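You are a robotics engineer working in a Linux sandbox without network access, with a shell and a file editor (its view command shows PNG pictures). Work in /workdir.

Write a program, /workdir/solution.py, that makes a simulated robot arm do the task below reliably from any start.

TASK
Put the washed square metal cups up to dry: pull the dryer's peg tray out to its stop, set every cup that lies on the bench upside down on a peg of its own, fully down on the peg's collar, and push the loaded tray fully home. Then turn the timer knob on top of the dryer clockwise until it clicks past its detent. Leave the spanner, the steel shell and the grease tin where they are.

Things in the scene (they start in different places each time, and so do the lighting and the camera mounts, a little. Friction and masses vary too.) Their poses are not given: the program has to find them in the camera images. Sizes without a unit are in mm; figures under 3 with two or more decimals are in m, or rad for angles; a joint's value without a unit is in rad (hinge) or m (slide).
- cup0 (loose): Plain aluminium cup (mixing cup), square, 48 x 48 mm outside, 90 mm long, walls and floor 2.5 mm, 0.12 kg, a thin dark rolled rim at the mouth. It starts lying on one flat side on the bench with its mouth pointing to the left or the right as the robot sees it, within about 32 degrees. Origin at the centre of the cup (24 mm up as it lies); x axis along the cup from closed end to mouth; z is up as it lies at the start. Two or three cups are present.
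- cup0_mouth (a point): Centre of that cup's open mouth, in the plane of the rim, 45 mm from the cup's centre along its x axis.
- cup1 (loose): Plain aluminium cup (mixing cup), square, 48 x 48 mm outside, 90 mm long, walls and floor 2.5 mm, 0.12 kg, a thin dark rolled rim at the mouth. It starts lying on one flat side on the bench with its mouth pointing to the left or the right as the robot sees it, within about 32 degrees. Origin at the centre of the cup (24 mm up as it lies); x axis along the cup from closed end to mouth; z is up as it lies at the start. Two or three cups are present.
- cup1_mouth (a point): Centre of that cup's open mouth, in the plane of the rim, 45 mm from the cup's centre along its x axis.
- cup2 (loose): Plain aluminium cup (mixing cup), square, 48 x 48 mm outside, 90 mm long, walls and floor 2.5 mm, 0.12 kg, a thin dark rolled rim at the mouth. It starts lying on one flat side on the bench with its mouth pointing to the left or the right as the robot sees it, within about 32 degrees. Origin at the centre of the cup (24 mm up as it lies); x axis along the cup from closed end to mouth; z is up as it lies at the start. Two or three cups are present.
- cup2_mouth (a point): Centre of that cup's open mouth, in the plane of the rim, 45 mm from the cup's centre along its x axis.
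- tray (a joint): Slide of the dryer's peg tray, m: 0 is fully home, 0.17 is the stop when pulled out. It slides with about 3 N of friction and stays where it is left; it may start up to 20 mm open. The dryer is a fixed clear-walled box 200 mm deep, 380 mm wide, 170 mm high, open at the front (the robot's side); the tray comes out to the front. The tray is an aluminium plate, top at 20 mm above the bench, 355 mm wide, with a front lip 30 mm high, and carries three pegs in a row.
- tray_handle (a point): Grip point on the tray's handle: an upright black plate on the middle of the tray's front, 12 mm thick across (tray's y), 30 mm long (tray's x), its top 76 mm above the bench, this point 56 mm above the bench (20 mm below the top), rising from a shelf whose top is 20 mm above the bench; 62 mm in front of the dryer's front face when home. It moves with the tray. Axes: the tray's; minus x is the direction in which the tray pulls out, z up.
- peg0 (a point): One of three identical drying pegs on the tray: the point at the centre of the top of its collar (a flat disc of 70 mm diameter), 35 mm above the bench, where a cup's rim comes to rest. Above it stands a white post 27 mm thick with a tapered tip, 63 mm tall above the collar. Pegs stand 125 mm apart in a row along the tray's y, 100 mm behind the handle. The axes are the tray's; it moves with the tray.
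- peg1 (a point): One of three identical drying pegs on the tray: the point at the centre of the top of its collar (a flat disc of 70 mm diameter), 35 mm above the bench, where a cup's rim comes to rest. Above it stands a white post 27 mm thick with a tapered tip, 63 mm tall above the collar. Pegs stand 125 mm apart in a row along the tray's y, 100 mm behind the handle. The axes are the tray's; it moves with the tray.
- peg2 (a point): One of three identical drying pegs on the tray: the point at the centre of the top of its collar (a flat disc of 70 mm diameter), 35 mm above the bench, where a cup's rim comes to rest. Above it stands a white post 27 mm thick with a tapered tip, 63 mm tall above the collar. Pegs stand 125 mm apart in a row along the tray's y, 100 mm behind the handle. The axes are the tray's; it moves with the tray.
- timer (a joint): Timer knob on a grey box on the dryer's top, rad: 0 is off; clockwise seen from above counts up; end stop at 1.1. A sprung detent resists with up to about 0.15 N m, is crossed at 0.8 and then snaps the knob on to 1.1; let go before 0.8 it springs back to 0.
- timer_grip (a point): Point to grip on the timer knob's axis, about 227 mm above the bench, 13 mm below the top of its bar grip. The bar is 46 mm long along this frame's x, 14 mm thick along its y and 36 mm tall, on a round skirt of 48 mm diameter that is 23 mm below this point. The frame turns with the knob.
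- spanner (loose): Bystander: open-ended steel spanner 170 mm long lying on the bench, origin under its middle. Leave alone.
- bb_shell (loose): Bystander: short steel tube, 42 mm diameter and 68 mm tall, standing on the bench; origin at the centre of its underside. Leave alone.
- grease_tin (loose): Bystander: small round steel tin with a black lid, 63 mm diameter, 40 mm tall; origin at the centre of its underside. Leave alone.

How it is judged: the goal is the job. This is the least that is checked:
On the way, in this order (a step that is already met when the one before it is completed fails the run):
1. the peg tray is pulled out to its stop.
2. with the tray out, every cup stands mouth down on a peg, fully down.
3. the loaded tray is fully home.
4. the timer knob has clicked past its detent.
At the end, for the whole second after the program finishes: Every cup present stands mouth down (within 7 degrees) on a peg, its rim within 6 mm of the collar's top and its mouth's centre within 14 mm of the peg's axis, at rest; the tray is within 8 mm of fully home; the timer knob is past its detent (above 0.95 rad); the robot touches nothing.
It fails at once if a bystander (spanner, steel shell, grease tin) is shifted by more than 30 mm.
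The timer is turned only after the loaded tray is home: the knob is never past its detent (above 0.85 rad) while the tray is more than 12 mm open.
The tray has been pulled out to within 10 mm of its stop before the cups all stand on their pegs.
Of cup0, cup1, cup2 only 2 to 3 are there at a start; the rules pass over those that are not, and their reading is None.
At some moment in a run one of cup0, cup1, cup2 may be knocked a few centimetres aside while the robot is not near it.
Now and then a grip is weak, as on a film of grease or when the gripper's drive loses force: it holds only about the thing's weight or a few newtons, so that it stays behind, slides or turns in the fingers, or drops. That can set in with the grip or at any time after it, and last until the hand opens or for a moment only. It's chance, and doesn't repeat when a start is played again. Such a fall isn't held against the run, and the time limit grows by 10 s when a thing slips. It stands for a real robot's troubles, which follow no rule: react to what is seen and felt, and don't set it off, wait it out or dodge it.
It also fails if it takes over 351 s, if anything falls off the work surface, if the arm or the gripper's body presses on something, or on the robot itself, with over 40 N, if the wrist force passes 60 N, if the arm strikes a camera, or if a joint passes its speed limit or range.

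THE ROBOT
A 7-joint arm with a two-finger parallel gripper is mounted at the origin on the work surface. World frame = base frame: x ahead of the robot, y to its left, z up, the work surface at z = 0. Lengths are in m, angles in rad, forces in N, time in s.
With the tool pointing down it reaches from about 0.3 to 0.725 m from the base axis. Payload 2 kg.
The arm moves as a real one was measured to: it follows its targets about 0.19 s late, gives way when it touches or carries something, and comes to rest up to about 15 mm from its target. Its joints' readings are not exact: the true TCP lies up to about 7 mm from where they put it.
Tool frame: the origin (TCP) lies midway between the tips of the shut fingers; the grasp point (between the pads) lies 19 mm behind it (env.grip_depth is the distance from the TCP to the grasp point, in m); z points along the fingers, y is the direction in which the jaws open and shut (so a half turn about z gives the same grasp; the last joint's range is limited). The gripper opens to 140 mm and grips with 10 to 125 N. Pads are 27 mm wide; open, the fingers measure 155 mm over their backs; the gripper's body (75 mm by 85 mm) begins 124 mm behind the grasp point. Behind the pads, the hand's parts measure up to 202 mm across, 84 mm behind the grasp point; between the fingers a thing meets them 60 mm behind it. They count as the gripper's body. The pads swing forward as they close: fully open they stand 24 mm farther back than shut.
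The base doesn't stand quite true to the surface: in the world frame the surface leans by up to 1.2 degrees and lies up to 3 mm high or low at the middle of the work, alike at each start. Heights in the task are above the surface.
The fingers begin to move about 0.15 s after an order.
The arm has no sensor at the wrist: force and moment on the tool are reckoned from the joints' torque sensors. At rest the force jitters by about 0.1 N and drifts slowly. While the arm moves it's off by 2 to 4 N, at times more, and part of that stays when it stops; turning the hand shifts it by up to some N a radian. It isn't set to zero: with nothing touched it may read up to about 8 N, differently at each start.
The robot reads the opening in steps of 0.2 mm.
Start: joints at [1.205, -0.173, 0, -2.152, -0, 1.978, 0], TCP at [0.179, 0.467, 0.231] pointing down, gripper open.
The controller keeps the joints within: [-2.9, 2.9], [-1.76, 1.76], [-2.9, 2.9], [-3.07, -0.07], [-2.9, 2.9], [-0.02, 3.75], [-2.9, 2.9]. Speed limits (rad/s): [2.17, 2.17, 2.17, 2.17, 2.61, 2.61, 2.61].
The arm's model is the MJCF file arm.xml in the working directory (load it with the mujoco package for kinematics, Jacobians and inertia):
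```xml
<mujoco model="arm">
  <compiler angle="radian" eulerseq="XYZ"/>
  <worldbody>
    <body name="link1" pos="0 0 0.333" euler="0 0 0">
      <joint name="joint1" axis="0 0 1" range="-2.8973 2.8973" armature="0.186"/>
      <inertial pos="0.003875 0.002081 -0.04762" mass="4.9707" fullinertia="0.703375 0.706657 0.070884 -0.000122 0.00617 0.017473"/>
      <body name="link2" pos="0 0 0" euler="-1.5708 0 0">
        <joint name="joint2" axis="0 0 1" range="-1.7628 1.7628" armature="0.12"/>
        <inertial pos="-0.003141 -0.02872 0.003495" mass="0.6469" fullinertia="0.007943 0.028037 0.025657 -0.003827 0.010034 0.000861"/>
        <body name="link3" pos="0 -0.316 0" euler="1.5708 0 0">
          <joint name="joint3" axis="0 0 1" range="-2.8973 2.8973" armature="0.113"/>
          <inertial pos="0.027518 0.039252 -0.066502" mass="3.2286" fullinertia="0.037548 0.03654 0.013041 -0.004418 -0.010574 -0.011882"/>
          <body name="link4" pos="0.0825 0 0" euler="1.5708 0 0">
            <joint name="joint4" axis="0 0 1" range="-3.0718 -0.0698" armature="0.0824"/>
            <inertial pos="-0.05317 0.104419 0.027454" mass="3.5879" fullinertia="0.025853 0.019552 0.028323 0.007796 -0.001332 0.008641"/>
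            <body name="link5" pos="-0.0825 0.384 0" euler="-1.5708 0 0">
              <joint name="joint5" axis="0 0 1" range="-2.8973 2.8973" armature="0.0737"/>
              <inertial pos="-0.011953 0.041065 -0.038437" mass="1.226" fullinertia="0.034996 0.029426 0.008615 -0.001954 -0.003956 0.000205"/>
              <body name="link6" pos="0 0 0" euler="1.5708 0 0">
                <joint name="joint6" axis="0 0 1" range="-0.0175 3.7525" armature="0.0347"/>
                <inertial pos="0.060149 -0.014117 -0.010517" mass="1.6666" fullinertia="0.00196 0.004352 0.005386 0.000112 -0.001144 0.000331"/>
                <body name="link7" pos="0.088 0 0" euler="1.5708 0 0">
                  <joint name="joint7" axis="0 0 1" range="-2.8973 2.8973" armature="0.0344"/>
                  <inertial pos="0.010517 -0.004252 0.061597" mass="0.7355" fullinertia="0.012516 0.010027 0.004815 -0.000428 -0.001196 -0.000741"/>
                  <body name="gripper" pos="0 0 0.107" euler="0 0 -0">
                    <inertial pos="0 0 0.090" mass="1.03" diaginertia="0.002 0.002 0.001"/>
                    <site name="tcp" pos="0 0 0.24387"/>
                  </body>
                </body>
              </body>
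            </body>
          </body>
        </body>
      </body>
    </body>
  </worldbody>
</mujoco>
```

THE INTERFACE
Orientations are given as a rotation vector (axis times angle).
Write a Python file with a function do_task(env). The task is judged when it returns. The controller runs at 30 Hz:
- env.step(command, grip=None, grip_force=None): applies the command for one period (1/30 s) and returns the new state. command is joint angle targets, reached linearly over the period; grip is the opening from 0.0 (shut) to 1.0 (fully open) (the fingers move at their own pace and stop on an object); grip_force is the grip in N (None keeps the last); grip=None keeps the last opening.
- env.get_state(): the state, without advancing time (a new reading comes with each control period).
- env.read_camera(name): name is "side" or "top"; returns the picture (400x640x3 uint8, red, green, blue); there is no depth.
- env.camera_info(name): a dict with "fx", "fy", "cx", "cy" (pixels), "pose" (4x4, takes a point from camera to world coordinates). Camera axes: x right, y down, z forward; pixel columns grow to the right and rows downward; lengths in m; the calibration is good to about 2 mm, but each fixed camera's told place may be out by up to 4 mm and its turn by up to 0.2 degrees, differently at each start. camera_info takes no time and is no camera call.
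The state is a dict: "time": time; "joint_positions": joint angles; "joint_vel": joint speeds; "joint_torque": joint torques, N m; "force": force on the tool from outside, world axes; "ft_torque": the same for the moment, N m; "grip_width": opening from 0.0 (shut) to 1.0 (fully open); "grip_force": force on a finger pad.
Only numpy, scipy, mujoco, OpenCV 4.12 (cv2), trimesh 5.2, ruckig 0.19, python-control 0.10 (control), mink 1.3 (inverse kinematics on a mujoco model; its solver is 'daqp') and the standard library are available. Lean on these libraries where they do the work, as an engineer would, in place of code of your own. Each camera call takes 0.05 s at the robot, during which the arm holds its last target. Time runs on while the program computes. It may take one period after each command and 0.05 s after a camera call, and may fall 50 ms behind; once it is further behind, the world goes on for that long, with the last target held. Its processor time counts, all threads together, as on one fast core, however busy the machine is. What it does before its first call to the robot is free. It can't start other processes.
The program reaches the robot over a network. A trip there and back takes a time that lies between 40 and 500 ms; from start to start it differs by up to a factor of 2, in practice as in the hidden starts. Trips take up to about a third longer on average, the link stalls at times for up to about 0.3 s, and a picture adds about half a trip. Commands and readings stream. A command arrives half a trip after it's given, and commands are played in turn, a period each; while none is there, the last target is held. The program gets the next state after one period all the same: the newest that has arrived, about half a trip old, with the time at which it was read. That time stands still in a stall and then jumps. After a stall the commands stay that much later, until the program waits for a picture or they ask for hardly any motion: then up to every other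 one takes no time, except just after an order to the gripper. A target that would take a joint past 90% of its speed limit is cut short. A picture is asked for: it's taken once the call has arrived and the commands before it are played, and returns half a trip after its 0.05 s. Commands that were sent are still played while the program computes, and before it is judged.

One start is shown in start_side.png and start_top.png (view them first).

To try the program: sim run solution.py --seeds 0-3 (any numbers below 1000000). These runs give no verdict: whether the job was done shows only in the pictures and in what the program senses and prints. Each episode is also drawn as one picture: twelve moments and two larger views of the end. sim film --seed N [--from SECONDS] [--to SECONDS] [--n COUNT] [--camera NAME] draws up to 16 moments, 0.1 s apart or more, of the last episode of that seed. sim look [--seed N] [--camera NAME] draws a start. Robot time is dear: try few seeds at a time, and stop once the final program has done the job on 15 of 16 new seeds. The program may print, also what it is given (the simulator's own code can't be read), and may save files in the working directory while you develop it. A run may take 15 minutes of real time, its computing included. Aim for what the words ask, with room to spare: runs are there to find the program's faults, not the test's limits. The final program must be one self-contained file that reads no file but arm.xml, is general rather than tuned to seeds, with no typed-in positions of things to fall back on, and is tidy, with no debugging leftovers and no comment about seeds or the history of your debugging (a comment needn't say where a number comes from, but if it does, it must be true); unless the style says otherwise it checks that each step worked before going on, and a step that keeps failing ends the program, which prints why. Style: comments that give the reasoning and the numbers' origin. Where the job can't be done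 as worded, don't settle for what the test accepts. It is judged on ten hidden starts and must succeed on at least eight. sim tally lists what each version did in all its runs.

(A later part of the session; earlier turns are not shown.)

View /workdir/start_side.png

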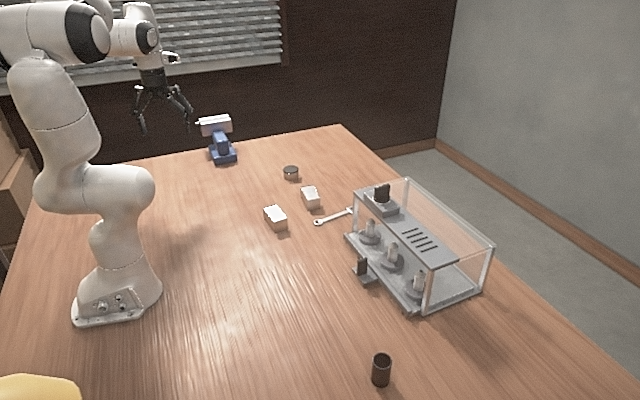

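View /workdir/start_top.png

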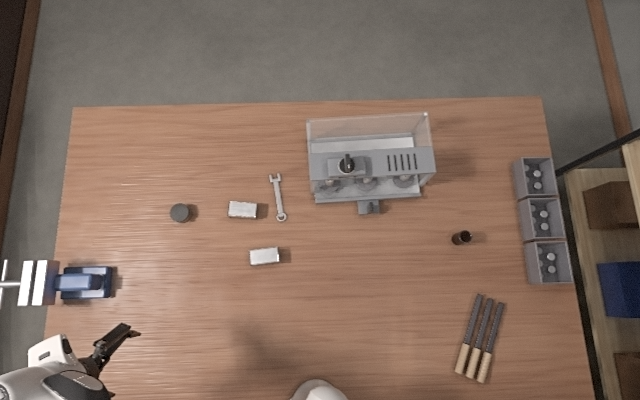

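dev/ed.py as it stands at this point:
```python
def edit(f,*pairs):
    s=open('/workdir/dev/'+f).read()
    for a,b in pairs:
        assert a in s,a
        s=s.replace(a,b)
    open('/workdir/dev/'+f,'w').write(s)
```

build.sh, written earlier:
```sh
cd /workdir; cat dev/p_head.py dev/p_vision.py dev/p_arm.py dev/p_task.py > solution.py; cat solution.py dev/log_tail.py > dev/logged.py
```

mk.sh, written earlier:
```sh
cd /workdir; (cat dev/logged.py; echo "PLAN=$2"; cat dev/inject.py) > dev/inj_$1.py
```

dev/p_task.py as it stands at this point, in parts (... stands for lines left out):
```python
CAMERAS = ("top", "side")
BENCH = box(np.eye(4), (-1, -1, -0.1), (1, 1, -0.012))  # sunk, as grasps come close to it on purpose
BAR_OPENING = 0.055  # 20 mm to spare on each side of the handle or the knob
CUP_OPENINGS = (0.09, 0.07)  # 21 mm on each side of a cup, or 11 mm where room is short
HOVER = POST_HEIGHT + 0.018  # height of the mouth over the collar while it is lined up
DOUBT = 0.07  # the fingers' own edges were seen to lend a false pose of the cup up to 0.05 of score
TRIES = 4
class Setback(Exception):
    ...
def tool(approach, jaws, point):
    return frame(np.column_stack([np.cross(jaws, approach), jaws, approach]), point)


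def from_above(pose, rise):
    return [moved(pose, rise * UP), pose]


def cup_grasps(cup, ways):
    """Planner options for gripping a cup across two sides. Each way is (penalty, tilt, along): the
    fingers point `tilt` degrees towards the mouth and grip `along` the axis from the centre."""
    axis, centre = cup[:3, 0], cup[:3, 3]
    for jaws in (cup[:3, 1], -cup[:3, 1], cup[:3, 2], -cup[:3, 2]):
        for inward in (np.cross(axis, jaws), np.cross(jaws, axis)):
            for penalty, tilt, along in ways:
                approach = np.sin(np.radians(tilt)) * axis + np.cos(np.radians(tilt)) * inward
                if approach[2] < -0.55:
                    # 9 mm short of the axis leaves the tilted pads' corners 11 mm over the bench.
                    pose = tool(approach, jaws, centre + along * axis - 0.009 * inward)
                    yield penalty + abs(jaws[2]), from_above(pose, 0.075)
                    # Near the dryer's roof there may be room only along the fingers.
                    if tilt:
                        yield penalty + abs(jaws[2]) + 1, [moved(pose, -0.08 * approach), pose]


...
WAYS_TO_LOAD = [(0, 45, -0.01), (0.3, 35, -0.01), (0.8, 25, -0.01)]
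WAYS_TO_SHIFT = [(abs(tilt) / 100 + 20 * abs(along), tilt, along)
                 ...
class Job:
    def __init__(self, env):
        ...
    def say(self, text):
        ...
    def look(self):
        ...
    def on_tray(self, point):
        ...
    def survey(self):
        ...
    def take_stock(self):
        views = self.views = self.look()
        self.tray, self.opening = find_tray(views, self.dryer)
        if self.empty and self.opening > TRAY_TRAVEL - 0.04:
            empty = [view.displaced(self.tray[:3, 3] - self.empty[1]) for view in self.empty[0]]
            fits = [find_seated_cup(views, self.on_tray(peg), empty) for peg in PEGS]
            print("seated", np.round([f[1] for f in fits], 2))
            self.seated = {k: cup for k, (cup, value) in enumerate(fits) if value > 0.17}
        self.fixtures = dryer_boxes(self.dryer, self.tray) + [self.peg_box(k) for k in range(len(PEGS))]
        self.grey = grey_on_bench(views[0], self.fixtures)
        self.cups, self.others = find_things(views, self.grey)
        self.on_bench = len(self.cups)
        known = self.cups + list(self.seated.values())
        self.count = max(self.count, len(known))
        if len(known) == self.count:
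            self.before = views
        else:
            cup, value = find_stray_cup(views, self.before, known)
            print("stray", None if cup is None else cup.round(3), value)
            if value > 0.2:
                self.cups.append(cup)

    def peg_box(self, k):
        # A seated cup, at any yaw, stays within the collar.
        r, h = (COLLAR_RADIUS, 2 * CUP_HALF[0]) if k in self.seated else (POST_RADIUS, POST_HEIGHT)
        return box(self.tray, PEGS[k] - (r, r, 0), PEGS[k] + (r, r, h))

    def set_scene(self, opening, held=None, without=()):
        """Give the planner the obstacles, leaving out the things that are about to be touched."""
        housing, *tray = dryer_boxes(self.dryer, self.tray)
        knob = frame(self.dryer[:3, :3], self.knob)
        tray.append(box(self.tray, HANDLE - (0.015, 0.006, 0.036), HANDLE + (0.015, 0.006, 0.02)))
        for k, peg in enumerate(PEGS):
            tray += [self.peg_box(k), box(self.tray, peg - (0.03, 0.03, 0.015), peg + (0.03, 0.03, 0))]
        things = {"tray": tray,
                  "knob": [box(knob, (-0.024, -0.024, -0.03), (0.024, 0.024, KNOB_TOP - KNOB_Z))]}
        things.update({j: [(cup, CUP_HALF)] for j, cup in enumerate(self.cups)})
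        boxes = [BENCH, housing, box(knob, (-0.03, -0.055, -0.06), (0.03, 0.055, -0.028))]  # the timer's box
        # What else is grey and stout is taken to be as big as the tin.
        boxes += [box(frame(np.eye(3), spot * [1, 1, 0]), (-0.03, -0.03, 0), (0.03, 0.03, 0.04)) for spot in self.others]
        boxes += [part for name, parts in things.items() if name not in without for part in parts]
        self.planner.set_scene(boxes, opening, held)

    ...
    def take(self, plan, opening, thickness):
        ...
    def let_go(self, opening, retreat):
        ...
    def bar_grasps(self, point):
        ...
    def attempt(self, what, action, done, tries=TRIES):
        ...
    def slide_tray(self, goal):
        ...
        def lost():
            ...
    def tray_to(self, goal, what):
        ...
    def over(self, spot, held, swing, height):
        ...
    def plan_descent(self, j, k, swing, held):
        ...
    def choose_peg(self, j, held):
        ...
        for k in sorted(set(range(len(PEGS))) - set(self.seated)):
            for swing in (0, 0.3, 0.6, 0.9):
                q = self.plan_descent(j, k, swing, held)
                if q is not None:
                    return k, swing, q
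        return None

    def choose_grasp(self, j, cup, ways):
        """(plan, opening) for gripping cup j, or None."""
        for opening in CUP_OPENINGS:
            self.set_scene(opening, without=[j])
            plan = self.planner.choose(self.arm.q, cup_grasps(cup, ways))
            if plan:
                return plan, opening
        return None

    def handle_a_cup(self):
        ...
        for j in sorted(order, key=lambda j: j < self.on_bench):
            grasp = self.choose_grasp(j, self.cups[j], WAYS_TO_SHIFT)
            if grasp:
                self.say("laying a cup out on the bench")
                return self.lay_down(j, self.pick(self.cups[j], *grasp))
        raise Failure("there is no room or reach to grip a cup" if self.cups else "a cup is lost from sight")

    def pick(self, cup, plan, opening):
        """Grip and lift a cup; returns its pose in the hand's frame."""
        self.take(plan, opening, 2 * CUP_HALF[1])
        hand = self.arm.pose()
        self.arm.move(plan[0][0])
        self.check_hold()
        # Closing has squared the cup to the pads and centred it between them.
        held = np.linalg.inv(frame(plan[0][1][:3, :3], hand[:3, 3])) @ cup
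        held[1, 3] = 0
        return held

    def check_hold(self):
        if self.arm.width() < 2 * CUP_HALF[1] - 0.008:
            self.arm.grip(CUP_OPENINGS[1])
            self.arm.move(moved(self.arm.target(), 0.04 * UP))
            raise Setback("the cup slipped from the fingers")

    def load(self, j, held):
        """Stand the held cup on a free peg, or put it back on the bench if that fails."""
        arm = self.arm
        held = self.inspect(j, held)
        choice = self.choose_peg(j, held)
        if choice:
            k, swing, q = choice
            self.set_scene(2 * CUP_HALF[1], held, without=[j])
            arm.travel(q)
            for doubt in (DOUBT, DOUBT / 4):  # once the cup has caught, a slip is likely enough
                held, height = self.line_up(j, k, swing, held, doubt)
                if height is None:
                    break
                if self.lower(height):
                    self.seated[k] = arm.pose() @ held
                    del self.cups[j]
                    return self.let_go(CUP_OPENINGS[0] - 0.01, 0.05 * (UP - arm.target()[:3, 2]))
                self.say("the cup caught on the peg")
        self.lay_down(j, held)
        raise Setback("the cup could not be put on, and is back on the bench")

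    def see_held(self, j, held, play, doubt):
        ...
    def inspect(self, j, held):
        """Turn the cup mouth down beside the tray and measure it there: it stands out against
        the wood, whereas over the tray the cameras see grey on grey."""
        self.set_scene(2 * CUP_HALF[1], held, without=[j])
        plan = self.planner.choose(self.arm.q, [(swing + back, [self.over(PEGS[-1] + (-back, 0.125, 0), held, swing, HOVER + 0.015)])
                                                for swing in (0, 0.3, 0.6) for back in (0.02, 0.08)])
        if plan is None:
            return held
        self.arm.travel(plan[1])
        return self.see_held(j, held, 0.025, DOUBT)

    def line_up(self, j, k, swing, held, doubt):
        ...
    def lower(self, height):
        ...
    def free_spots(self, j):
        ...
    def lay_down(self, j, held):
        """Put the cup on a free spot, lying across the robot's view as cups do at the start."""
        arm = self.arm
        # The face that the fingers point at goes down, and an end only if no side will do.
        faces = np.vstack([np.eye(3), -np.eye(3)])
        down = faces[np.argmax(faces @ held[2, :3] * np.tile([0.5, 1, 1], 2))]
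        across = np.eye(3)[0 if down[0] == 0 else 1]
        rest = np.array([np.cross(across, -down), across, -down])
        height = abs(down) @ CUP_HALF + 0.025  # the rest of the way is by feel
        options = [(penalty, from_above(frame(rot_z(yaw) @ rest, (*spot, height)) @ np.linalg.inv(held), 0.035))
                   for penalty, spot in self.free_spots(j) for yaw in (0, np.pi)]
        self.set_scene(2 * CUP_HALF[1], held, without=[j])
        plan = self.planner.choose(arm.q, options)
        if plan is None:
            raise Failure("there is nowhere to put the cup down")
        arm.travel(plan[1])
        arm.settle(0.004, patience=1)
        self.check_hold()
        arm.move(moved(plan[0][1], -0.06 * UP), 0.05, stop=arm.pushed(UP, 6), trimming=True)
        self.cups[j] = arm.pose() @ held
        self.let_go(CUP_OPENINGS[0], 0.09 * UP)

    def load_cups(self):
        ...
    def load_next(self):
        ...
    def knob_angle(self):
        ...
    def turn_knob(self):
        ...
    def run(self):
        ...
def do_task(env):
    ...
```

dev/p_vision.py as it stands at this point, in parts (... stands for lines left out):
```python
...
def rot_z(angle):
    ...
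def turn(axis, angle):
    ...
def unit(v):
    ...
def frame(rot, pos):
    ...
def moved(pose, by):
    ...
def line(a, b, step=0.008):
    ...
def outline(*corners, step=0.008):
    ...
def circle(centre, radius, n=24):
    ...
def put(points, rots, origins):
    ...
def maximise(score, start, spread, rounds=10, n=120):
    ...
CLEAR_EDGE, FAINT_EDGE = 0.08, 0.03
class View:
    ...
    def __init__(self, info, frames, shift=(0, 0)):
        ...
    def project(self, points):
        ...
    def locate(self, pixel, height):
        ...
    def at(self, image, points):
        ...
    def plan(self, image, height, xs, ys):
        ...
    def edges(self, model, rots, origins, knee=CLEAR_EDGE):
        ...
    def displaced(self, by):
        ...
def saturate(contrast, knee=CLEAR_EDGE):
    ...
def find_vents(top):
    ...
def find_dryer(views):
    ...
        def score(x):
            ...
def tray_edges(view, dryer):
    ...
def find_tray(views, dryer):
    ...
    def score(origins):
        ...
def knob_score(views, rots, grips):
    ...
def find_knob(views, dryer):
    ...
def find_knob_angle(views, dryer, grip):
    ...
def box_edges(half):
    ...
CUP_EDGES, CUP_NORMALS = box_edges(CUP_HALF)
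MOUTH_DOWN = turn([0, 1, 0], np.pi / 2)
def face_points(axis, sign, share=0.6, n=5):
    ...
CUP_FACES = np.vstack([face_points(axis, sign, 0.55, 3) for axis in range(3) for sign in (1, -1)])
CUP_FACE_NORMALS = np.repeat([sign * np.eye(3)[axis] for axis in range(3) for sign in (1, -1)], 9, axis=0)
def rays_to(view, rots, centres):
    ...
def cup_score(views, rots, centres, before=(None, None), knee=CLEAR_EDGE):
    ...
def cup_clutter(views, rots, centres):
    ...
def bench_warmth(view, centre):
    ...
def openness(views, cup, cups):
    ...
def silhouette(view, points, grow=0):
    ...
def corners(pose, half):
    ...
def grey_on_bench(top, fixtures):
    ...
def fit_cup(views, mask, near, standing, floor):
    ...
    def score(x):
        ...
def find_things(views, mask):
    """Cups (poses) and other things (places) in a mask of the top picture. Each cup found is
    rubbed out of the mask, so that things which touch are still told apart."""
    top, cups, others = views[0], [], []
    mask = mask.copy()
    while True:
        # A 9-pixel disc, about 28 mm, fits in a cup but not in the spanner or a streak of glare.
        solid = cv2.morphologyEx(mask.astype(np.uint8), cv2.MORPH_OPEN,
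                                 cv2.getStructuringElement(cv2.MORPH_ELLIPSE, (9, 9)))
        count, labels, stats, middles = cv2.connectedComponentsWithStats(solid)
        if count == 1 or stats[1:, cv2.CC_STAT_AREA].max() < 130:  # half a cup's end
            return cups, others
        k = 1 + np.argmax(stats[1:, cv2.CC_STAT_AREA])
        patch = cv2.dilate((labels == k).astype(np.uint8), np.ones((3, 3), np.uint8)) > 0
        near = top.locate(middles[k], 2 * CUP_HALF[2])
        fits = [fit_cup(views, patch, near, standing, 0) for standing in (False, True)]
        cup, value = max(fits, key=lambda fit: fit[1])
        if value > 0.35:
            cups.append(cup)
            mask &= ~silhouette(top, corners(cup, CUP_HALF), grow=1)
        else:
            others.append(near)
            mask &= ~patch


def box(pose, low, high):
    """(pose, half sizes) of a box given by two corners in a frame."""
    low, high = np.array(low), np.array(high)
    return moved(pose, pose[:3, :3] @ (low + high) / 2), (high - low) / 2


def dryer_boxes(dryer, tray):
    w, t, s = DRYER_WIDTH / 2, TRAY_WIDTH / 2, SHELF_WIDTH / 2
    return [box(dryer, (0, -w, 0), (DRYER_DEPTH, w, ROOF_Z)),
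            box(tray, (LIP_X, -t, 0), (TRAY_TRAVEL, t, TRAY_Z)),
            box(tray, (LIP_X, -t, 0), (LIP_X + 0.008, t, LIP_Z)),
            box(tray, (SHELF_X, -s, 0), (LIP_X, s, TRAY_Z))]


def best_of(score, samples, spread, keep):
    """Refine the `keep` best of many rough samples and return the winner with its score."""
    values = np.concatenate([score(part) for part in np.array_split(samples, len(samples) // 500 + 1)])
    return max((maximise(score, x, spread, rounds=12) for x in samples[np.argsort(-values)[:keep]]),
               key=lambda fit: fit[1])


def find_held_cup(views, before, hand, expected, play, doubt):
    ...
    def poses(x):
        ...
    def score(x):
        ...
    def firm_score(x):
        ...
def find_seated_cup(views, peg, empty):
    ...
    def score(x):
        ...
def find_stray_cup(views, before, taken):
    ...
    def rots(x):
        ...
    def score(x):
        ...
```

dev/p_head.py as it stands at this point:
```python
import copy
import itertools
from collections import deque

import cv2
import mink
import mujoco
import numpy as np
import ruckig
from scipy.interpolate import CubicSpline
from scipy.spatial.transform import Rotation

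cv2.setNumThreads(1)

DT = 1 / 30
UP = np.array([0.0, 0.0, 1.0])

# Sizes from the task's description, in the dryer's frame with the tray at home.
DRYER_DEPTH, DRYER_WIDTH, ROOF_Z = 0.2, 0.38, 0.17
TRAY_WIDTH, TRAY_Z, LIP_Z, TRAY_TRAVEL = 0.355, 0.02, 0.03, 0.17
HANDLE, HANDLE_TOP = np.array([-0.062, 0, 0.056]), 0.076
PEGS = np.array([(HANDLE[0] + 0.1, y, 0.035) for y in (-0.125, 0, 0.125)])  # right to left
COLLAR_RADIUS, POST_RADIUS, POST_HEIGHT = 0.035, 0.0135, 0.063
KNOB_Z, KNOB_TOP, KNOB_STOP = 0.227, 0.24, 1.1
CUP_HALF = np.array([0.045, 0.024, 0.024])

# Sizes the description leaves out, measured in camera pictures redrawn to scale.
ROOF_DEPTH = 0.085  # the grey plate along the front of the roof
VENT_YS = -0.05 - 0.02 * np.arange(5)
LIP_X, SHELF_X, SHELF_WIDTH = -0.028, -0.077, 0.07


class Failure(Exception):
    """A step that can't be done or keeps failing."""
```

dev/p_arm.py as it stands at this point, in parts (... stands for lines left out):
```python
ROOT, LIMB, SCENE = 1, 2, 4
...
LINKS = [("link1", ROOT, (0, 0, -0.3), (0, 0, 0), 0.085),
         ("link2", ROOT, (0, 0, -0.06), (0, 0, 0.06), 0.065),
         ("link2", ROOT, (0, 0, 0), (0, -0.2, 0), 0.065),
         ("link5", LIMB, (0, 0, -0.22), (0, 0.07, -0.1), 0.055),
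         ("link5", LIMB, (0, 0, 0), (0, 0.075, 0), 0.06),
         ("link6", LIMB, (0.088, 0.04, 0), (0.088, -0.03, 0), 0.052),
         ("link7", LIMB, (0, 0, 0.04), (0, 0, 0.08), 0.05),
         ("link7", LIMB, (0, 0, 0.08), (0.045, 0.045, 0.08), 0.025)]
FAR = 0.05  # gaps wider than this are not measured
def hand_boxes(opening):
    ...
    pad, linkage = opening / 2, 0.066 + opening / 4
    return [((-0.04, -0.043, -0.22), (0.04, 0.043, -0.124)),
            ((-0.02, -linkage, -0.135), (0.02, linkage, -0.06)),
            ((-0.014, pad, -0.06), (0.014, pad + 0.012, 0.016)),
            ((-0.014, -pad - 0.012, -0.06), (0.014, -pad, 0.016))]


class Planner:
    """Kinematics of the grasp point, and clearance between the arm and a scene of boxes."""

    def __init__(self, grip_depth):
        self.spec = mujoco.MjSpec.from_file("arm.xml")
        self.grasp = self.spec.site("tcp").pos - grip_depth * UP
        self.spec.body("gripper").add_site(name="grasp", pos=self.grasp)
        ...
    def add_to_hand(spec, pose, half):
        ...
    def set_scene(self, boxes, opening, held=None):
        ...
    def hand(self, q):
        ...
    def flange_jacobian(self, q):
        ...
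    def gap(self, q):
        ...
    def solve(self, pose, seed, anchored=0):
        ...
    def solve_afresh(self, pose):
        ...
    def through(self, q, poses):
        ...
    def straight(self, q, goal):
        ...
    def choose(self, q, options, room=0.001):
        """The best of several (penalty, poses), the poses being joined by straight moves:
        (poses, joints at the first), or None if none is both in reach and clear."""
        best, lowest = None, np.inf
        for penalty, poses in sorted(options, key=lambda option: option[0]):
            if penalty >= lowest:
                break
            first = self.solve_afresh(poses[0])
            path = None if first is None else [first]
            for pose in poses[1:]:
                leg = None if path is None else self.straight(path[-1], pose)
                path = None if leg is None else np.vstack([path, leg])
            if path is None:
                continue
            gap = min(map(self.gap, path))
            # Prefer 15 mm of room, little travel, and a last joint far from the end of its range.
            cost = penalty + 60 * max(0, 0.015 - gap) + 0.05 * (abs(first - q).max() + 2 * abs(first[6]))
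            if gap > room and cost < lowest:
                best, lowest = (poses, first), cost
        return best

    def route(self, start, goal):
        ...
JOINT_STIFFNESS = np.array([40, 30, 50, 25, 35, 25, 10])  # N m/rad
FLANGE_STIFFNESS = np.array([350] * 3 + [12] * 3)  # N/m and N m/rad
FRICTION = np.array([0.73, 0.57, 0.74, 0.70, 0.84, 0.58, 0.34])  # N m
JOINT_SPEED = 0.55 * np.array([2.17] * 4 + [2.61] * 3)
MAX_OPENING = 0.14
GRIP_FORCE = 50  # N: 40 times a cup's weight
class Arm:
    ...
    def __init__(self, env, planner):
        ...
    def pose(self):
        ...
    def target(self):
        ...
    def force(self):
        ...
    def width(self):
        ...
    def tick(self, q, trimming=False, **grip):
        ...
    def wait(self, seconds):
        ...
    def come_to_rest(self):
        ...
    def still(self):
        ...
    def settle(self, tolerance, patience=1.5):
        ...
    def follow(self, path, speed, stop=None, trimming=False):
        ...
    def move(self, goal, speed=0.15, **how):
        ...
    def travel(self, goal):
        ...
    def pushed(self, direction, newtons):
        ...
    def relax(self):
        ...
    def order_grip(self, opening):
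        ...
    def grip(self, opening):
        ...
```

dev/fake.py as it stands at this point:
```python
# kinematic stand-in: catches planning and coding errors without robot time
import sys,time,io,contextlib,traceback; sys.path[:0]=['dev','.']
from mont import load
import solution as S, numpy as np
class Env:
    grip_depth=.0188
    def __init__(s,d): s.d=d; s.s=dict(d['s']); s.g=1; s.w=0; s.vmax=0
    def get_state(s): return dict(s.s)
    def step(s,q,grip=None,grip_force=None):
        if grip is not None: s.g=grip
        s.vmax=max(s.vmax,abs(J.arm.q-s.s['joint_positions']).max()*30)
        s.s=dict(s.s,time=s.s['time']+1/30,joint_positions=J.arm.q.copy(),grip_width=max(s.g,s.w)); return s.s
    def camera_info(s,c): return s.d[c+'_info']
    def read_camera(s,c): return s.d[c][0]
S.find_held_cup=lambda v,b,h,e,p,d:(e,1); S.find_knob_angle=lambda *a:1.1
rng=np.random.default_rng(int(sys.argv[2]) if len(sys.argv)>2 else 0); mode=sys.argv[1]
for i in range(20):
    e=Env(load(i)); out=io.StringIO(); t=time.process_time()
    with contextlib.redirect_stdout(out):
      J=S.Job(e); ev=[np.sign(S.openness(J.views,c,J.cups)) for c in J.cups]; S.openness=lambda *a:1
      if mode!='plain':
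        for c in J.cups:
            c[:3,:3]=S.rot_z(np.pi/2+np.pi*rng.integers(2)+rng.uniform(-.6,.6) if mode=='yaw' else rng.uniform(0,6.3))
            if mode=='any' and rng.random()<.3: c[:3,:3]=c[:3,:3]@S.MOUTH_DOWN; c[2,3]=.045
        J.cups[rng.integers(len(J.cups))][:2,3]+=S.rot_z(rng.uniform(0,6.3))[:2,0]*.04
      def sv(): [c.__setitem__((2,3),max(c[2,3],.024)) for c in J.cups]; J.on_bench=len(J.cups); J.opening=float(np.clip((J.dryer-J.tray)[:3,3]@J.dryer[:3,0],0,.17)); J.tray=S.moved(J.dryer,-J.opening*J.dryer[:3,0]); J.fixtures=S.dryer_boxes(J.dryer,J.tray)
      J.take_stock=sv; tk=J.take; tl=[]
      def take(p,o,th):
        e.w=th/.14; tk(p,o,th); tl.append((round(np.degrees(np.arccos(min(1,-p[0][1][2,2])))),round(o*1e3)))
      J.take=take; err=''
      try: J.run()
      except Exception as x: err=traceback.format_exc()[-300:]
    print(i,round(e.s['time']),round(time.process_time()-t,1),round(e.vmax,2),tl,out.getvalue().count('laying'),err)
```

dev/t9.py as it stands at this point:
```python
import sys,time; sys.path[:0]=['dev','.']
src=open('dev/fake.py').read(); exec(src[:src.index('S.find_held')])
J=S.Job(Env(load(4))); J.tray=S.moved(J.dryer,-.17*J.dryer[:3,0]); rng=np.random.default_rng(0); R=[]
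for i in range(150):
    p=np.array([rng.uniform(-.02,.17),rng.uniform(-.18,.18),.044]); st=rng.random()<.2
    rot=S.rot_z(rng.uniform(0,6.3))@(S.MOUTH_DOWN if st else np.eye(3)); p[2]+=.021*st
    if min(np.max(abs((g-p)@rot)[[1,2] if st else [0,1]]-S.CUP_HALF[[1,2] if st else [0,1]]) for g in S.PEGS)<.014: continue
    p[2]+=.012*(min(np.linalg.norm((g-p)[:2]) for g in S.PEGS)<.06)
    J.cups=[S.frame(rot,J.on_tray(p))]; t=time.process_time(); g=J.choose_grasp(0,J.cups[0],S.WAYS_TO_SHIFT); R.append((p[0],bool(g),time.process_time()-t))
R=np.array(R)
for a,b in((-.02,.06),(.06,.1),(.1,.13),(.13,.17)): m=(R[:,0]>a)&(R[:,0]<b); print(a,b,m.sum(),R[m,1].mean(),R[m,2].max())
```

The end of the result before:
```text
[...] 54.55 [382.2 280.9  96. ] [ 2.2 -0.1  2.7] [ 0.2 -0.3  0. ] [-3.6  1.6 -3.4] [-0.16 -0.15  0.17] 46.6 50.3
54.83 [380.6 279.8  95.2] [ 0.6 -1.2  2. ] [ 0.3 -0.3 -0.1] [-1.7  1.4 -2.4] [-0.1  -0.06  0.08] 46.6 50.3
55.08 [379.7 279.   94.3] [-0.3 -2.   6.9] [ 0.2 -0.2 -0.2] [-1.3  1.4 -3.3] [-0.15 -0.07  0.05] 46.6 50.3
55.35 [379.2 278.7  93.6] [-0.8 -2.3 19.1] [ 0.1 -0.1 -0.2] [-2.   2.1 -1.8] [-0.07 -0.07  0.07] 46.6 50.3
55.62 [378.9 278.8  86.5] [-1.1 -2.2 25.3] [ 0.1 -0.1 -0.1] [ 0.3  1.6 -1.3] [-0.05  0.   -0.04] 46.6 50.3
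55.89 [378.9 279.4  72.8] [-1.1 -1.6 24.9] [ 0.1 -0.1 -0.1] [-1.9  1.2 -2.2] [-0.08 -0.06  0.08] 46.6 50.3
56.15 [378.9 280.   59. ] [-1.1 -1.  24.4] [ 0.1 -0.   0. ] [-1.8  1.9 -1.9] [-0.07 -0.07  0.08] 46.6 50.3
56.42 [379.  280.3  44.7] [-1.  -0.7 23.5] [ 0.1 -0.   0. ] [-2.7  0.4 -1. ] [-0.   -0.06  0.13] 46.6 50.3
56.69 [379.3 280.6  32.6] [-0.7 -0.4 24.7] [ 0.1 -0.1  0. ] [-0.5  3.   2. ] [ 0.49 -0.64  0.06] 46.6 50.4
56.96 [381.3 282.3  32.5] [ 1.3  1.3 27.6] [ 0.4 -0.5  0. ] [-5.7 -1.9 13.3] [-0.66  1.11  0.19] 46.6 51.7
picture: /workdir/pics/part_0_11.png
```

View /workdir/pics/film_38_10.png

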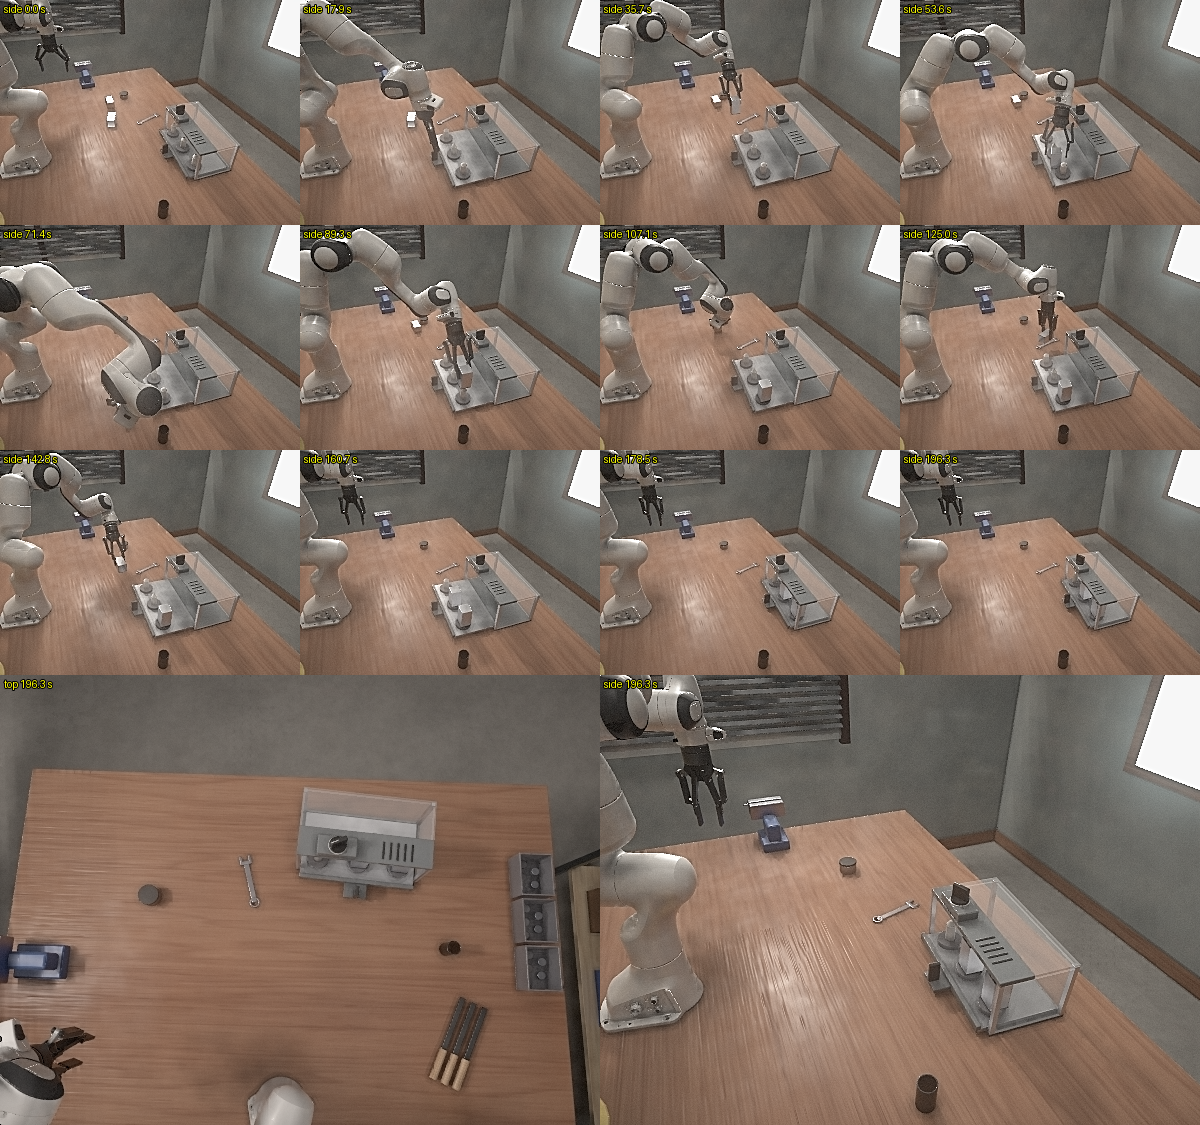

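```bash
cd /workdir; python - <<'E'
import sys; sys.path.insert(0,'dev')
from ed import edit
s=open('dev/p_task.py').read()
a=s.index('def cup_grasps');b=s.index('class Job')
s=s[:a]+'''def approaches(penalty, pose):
    """Planner options for reaching a grasp on a cup: from above, or where the dryer's roof is in
    the way, along the fingers. They must point at least 33 degrees below the level."""
    if pose[2, 2] < -0.55:
        yield penalty, from_above(pose, 0.075)
        yield penalty + 1, [moved(pose, -0.08 * pose[:3, 2]), pose]


def side_grasps(cup, ways):
    """Options for gripping a cup across two sides. Each way is (penalty, tilt, along): the fingers
    point `tilt` degrees towards the mouth and grip `along` the axis from the centre."""
    axis, centre = cup[:3, 0], cup[:3, 3]
    for jaws in (cup[:3, 1], -cup[:3, 1], cup[:3, 2], -cup[:3, 2]):
        for inward in (np.cross(axis, jaws), np.cross(jaws, axis)):
            for penalty, tilt, along in ways:
                approach = np.sin(np.radians(tilt)) * axis + np.cos(np.radians(tilt)) * inward
                # 9 mm short of the axis leaves the tilted pads' corners 11 mm over the bench.
                pose = tool(approach, jaws, centre + along * axis - 0.009 * inward)
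                yield from approaches(penalty + abs(jaws[2]), pose)


def end_grasps(cup):
    """Options for gripping a lying cup across its ends, for when something is close beside it."""
    for jaws in (cup[:3, 0], -cup[:3, 0]):
        for tilt in np.radians(np.arange(-180, 180, 22.5)):
            approach = turn(jaws, tilt) @ cup[:3, 2]
            yield from approaches(1 + approach[2], tool(approach, jaws, cup[:3, 3] + 0.008 * UP))


def grips_to_load(cup):
    """(opening, thickness, options) of the grips from which a cup can go straight to a peg. A tilt of
    45 degrees shares the cup's quarter turn evenly between picking and placing. The grip is just
    behind the centre of mass, so a cup that turns in the fingers turns mouth down."""
    ways = [(0, 45, -0.01), (0.3, 35, -0.01), (0.8, 25, -0.01)]
    return [(opening, CUP_WIDTH, side_grasps(cup, ways)) for opening in CUP_OPENINGS]


def grips_to_shift(cup):
    """Likewise, any grip that will lift the cup."""
    ways = [(abs(tilt) / 100 + 20 * abs(along), tilt, along) for tilt in (0, 25, -25, 45, -45) for along in (0, 0.02, -0.02)]
    return ([(opening, CUP_WIDTH, side_grasps(cup, ways)) for opening in CUP_OPENINGS]
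            + [(CUP_LENGTH + spare, CUP_LENGTH, end_grasps(cup)) for spare in (0.035, 0.02)])


'''+s[b:]
a=s.index('    def choose_grasp');b=s.index('    def pick(')
s=s[:a]+'''    def choose_grip(self, j, grips):
        """(plan, opening, thickness) for the first kind of grip on cup j that is possible, or None."""
        for opening, thickness, options in grips:
            self.set_scene(opening, without=[j])
            plan = self.planner.choose(self.arm.q, options)
            if plan:
                return plan, opening, thickness
        return None

    def handle_a_cup(self):
        """Load the nearest cup that can go straight to a peg. A cup that can't (it stands, has fallen
        on the tray, hides its mouth or lies awkwardly) is laid out on the bench for the next round."""
        nearest = sorted(range(len(self.cups)), key=lambda j: np.linalg.norm(self.cups[j][:2, 3]))
        for j in [] if self.astray else nearest:
            cup = self.cups[j]
            evidence = openness(self.views, cup, self.cups)
            if abs(cup[2, 0]) > 0.5 or abs(evidence) < 0.08:
                continue
            if evidence < 0:
                cup = cup @ frame(rot_z(np.pi), 0)
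            grip = self.choose_grip(j, grips_to_load(cup))
            if grip and self.choose_peg(j, np.linalg.inv(grip[0].poses[1]) @ cup):
                print("load", cup[:3, 3].round(3), round(evidence, 2))
                return self.load(j, self.pick(cup, *grip))
        for j in [len(self.cups) - 1] if self.astray else nearest:
            grip = self.choose_grip(j, grips_to_shift(self.cups[j]))
            if grip:
                self.say("laying a cup out on the bench")
                return self.lay_down(j, self.pick(self.cups[j], *grip))
        raise Failure("there is no room or reach to grip a cup" if self.cups else "a cup is lost from sight")

'''+s[b:]
s=s.replace("2 * CUP_HALF[1], held","self.arm.width(), held").replace("2 * CUP_HALF[1]","CUP_WIDTH").replace("2 * CUP_HALF[0]","CUP_LENGTH")
for k in(0,1,2): s=s.replace(f"plan[0][{k}]",f"plan.poses[{k}]")
s=s.replace("plan[1]","plan.joints")
open('dev/p_task.py','w').write(s)
edit('p_task.py',("def pick(self, cup, plan, opening):","def pick(self, cup, plan, opening, thickness):"),("self.take(plan, opening, CUP_WIDTH)","self.take(plan, opening, thickness)"),
("        self.on_bench = len(self.cups)\n","        self.astray = False  # whether the last of the cups is off the open bench\n"),
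("                self.cups.append(cup)\n","                self.cups.append(cup)\n                self.astray = True\n"),
("self.let_go(CUP_OPENINGS[0], 0.09 * UP)","self.let_go(arm.width() + 0.035, 0.09 * UP)"),
("        housing, *tray = dryer_boxes(self.dryer, self.tray)\n","        tray = tray_boxes(self.tray)\n"),
("        boxes = [BENCH, housing, box(knob, (-0.03, -0.055, -0.06), (0.03, 0.055, -0.028))]  # the timer's box\n",
"""        w, wall = DRYER_WIDTH / 2, 0.015
        boxes = [BENCH, box(self.dryer, (0, -w, ROOF_Z - wall), (DRYER_DEPTH, w, ROOF_Z)),
                 box(self.dryer, (0, -w, 0), (DRYER_DEPTH, wall - w, ROOF_Z)),
                 box(self.dryer, (0, w - wall, 0), (DRYER_DEPTH, w, ROOF_Z)),
                 box(knob, (-0.03, -0.055, -0.06), (0.03, 0.055, -0.028))]  # the timer's box
"""),
("        self.fixtures = dryer_boxes(self.dryer, self.tray) + [","        housing = box(self.dryer, (0, -DRYER_WIDTH / 2, 0), (DRYER_DEPTH, DRYER_WIDTH / 2, ROOF_Z))\n        self.fixtures = [housing] + tray_boxes(self.tray) + ["))
s=open('dev/p_vision.py').read()
a=s.index('def dryer_boxes');b=s.index('def best_of')
s=s[:a]+'''def tray_boxes(tray):
    """The plate, its lip and the handle's shelf."""
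    t, s = TRAY_WIDTH / 2, SHELF_WIDTH / 2
    return [box(tray, (LIP_X, -t, 0), (DRYER_DEPTH, t, TRAY_Z)),
            box(tray, (LIP_X, -t, 0), (LIP_X + 0.008, t, LIP_Z)),
            box(tray, (SHELF_X, -s, 0), (LIP_X, s, TRAY_Z))]


'''+s[b:]
s=s.replace("2 * CUP_HALF[2]","CUP_WIDTH")
open('dev/p_vision.py','w').write(s)
edit('p_head.py',("CUP_HALF = np.array([0.045, 0.024, 0.024])","CUP_LENGTH, CUP_WIDTH = 0.09, 0.048\nCUP_HALF = np.array([CUP_LENGTH, CUP_WIDTH, CUP_WIDTH]) / 2"),("import deque","import deque, namedtuple"))
edit('p_arm.py',("(poses, first), cost","Plan(poses, first), cost"),("class Planner:","Plan = namedtuple(\"Plan\", \"poses joints\")  # poses of the hand, and the joints at the first\n\n\nclass Planner:"),("""straight moves:
        (poses, joints at the first), or None if none is both in reach and clear.""","""straight moves,
        or None if none is both in reach and clear by `room`."""))
E
sed -i 's/J.on_bench=len(J.cups);//; s/S.dryer_boxes(J.dryer,J.tray)/S.tray_boxes(J.tray)/' dev/fake.py; sed -i 's/J.choose_grasp(0,J.cups\[0\],S.WAYS_TO_SHIFT)/J.choose_grip(0,S.grips_to_shift(J.cups[0]))/' dev/t9.py
sh dev/build.sh; python dev/t9.py;  OMP_NUM_THREADS=1 python dev/fake.py any 3 | cut -c1-150;  sh dev/mk.sh b "[('carry',22,12,.07,0),('inspect',85,12,.07,1),('carry',40,12,.07,1)]"; sim run dev/inj_b.py --seeds 11 | cut -c1-150 | grep -vE "tray end|held|left'x|miss"
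```

```text
-0.02 0.06 19 0.9473684210526315 1.0513509739999982
0.06 0.1 22 0.9545454545454546 1.129793007
0.1 0.13 26 0.9230769230769231 1.3552036130000005
0.13 0.17 37 0.8918918918918919 0.9720756810000002
0 64 1.0 1.13 [(10, 55), (10, 55), (10, 55), (10, 55)] 0 oal) < 0.006)
    ~~~~~~~~~~~~^^^^^^^^^^^^^^^^^^^^^^^^^^^^^^^^^^^^^^^^^^^^^^^^^^^^^^^^^^^^^^^^^^^^^^^^^^^^^^^^^^^^^^^^^^^^^^^^
  File "/workdir/solution.py", line 1051, in attempt
    raise Failure(f"{what}: no success in {tries} tries")
solution.Failure: pulling the tray out: no success in 4 tries

1 64 0.9 1.11 [(10, 55), (10, 55), (10, 55), (10, 55)] 0 oal) < 0.006)
    ~~~~~~~~~~~~^^^^^^^^^^^^^^^^^^^^^^^^^^^^^^^^^^^^^^^^^^^^^^^^^^^^^^^^^^^^^^^^^^^^^^^^^^^^^^^^^^^^^^^^^^^^^^^^
  File "/workdir/solution.py", line 1051, in attempt
    raise Failure(f"{what}: no success in {tries} tries")
solution.Failure: pulling the tray out: no success in 4 tries

2 64 0.9 1.12 [(10, 55), (10, 55), (10, 55), (10, 55)] 0 oal) < 0.006)
    ~~~~~~~~~~~~^^^^^^^^^^^^^^^^^^^^^^^^^^^^^^^^^^^^^^^^^^^^^^^^^^^^^^^^^^^^^^^^^^^^^^^^^^^^^^^^^^^^^^^^^^^^^^^^
  File "/workdir/solution.py", line 1051, in attempt
    raise Failure(f"{what}: no success in {tries} tries")
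solution.Failure: pulling the tray out: no success in 4 tries

3 64 0.8 1.1 [(10, 55), (10, 55), (10, 55), (10, 55)] 0 oal) < 0.006)
    ~~~~~~~~~~~~^^^^^^^^^^^^^^^^^^^^^^^^^^^^^^^^^^^^^^^^^^^^^^^^^^^^^^^^^^^^^^^^^^^^^^^^^^^^^^^^^^^^^^^^^^^^^^^^
  File "/workdir/solution.py", line 1051, in attempt
    raise Failure(f"{what}: no success in {tries} tries")
solution.Failure: pulling the tray out: no success in 4 tries

4 65 0.9 1.17 [(10, 55), (10, 55), (10, 55), (10, 55)] 0 oal) < 0.006)
    ~~~~~~~~~~~~^^^^^^^^^^^^^^^^^^^^^^^^^^^^^^^^^^^^^^^^^^^^^^^^^^^^^^^^^^^^^^^^^^^^^^^^^^^^^^^^^^^^^^^^^^^^^^^^
  File "/workdir/solution.py", line 1051, in attempt
    raise Failure(f"{what}: no success in {tries} tries")
solution.Failure: pulling the tray out: no success in 4 tries

5 64 0.9 1.09 [(10, 55), (10, 55), (10, 55), (10, 55)] 0 oal) < 0.006)
    ~~~~~~~~~~~~^^^^^^^^^^^^^^^^^^^^^^^^^^^^^^^^^^^^^^^^^^^^^^^^^^^^^^^^^^^^^^^^^^^^^^^^^^^^^^^^^^^^^^^^^^^^^^^^
  File "/workdir/solution.py", line 1051, in attempt
    raise Failure(f"{what}: no success in {tries} tries")
solution.Failure: pulling the tray out: no success in 4 tries

6 64 1.0 1.14 [(10, 55), (10, 55), (10, 55), (10, 55)] 0 oal) < 0.006)
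    ~~~~~~~~~~~~^^^^^^^^^^^^^^^^^^^^^^^^^^^^^^^^^^^^^^^^^^^^^^^^^^^^^^^^^^^^^^^^^^^^^^^^^^^^^^^^^^^^^^^^^^^^^^^^
  File "/workdir/solution.py", line 1051, in attempt
    raise Failure(f"{what}: no success in {tries} tries")
solution.Failure: pulling the tray out: no success in 4 tries

7 63 1.0 1.1 [(10, 55), (10, 55), (10, 55), (10, 55)] 0 oal) < 0.006)
    ~~~~~~~~~~~~^^^^^^^^^^^^^^^^^^^^^^^^^^^^^^^^^^^^^^^^^^^^^^^^^^^^^^^^^^^^^^^^^^^^^^^^^^^^^^^^^^^^^^^^^^^^^^^^
  File "/workdir/solution.py", line 1051, in attempt
    raise Failure(f"{what}: no success in {tries} tries")
solution.Failure: pulling the tray out: no success in 4 tries

8 65 1.0 1.14 [(10, 55), (10, 55), (10, 55), (10, 55)] 0 oal) < 0.006)
    ~~~~~~~~~~~~^^^^^^^^^^^^^^^^^^^^^^^^^^^^^^^^^^^^^^^^^^^^^^^^^^^^^^^^^^^^^^^^^^^^^^^^^^^^^^^^^^^^^^^^^^^^^^^^
  File "/workdir/solution.py", line 1051, in attempt
    raise Failure(f"{what}: no success in {tries} tries")
solution.Failure: pulling the tray out: no success in 4 tries

9 64 1.0 1.13 [(10, 55), (10, 55), (10, 55), (10, 55)] 0 oal) < 0.006)
    ~~~~~~~~~~~~^^^^^^^^^^^^^^^^^^^^^^^^^^^^^^^^^^^^^^^^^^^^^^^^^^^^^^^^^^^^^^^^^^^^^^^^^^^^^^^^^^^^^^^^^^^^^^^^
  File "/workdir/solution.py", line 1051, in attempt
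    raise Failure(f"{what}: no success in {tries} tries")
solution.Failure: pulling the tray out: no success in 4 tries

10 64 1.0 1.12 [(10, 55), (10, 55), (10, 55), (10, 55)] 0 oal) < 0.006)
    ~~~~~~~~~~~~^^^^^^^^^^^^^^^^^^^^^^^^^^^^^^^^^^^^^^^^^^^^^^^^^^^^^^^^^^^^^^^^^^^^^^^^^^^^^^^^^^^^^^^^^^^^^^^^
  File "/workdir/solution.py", line 1051, in attempt
    raise Failure(f"{what}: no success in {tries} tries")
solution.Failure: pulling the tray out: no success in 4 tries

11 63 1.0 1.1 [(10, 55), (10, 55), (10, 55), (10, 55)] 0 oal) < 0.006)
    ~~~~~~~~~~~~^^^^^^^^^^^^^^^^^^^^^^^^^^^^^^^^^^^^^^^^^^^^^^^^^^^^^^^^^^^^^^^^^^^^^^^^^^^^^^^^^^^^^^^^^^^^^^^^
  File "/workdir/solution.py", line 1051, in attempt
    raise Failure(f"{what}: no success in {tries} tries")
solution.Failure: pulling the tray out: no success in 4 tries

12 65 0.8 1.11 [(10, 55), (10, 55), (10, 55), (10, 55)] 0 oal) < 0.006)
    ~~~~~~~~~~~~^^^^^^^^^^^^^^^^^^^^^^^^^^^^^^^^^^^^^^^^^^^^^^^^^^^^^^^^^^^^^^^^^^^^^^^^^^^^^^^^^^^^^^^^^^^^^^^^
  File "/workdir/solution.py", line 1051, in attempt
    raise Failure(f"{what}: no success in {tries} tries")
solution.Failure: pulling the tray out: no success in 4 tries

13 64 0.8 1.08 [(10, 55), (10, 55), (10, 55), (10, 55)] 0 oal) < 0.006)
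    ~~~~~~~~~~~~^^^^^^^^^^^^^^^^^^^^^^^^^^^^^^^^^^^^^^^^^^^^^^^^^^^^^^^^^^^^^^^^^^^^^^^^^^^^^^^^^^^^^^^^^^^^^^^^
  File "/workdir/solution.py", line 1051, in attempt
    raise Failure(f"{what}: no success in {tries} tries")
solution.Failure: pulling the tray out: no success in 4 tries

14 65 0.8 1.15 [(10, 55), (10, 55), (10, 55), (10, 55)] 0 oal) < 0.006)
    ~~~~~~~~~~~~^^^^^^^^^^^^^^^^^^^^^^^^^^^^^^^^^^^^^^^^^^^^^^^^^^^^^^^^^^^^^^^^^^^^^^^^^^^^^^^^^^^^^^^^^^^^^^^^
  File "/workdir/solution.py", line 1051, in attempt
    raise Failure(f"{what}: no success in {tries} tries")
solution.Failure: pulling the tray out: no success in 4 tries

15 64 0.7 1.13 [(10, 55), (10, 55), (10, 55), (10, 55)] 0 oal) < 0.006)
    ~~~~~~~~~~~~^^^^^^^^^^^^^^^^^^^^^^^^^^^^^^^^^^^^^^^^^^^^^^^^^^^^^^^^^^^^^^^^^^^^^^^^^^^^^^^^^^^^^^^^^^^^^^^^
  File "/workdir/solution.py", line 1051, in attempt
    raise Failure(f"{what}: no success in {tries} tries")
solution.Failure: pulling the tray out: no success in 4 tries

16 63 0.7 1.08 [(10, 55), (10, 55), (10, 55), (10, 55)] 0 oal) < 0.006)
    ~~~~~~~~~~~~^^^^^^^^^^^^^^^^^^^^^^^^^^^^^^^^^^^^^^^^^^^^^^^^^^^^^^^^^^^^^^^^^^^^^^^^^^^^^^^^^^^^^^^^^^^^^^^^
  File "/workdir/solution.py", line 1051, in attempt
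    raise Failure(f"{what}: no success in {tries} tries")
solution.Failure: pulling the tray out: no success in 4 tries

17 65 0.8 1.14 [(10, 55), (10, 55), (10, 55), (10, 55)] 0 oal) < 0.006)
    ~~~~~~~~~~~~^^^^^^^^^^^^^^^^^^^^^^^^^^^^^^^^^^^^^^^^^^^^^^^^^^^^^^^^^^^^^^^^^^^^^^^^^^^^^^^^^^^^^^^^^^^^^^^^
  File "/workdir/solution.py", line 1051, in attempt
    raise Failure(f"{what}: no success in {tries} tries")
solution.Failure: pulling the tray out: no success in 4 tries

18 63 0.8 1.08 [(10, 55), (10, 55), (10, 55), (10, 55)] 0 oal) < 0.006)
    ~~~~~~~~~~~~^^^^^^^^^^^^^^^^^^^^^^^^^^^^^^^^^^^^^^^^^^^^^^^^^^^^^^^^^^^^^^^^^^^^^^^^^^^^^^^^^^^^^^^^^^^^^^^^
  File "/workdir/solution.py", line 1051, in attempt
    raise Failure(f"{what}: no success in {tries} tries")
solution.Failure: pulling the tray out: no success in 4 tries

19 63 1.0 1.1 [(10, 55), (10, 55), (10, 55), (10, 55)] 0 oal) < 0.006)
    ~~~~~~~~~~~~^^^^^^^^^^^^^^^^^^^^^^^^^^^^^^^^^^^^^^^^^^^^^^^^^^^^^^^^^^^^^^^^^^^^^^^^^^^^^^^^^^^^^^^^^^^^^^^^
  File "/workdir/solution.py", line 1051, in attempt
    raise Failure(f"{what}: no success in {tries} tries")
solution.Failure: pulling the tray out: no success in 4 tries

seed 11: ran (46.45 s, 2.69 s of it while the program computed)
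  peaks (forces smoothed over 0.04 s; joint_speed as a share of its limit): {'wrist_N': 15.52, 'joint_speed': 0.56}
  printed:
    tag 27042
      0.0 s  3 cups found
     20.5 s  pulling the tray out: done
    load [0.464 0.132 0.027] 0.35
    FUMBLE {'at': None, 'left': 12, 'n': 12, 'w': 0.07} [0.53 0.05 0.18] 35.475
     39.2 s  cup 1 of 3: the cup slipped from the fingers
    seated [0.02 0.03 0.04]
    [0.48 0.4  0.45] 1688
    stray [[ 0.286 -0.952 -0.11   0.638]
     [ 0.958  0.287  0.009 -0.07 ]
     [ 0.023 -0.108  0.994  0.045]
     [ 0.     0.     0.     1.   ]] 0.4754070656133692
    Stopped: there is no room or reach to grip a cup
seed 11 drawn, picture: /workdir/pics/film_40_11.png
1 run
```

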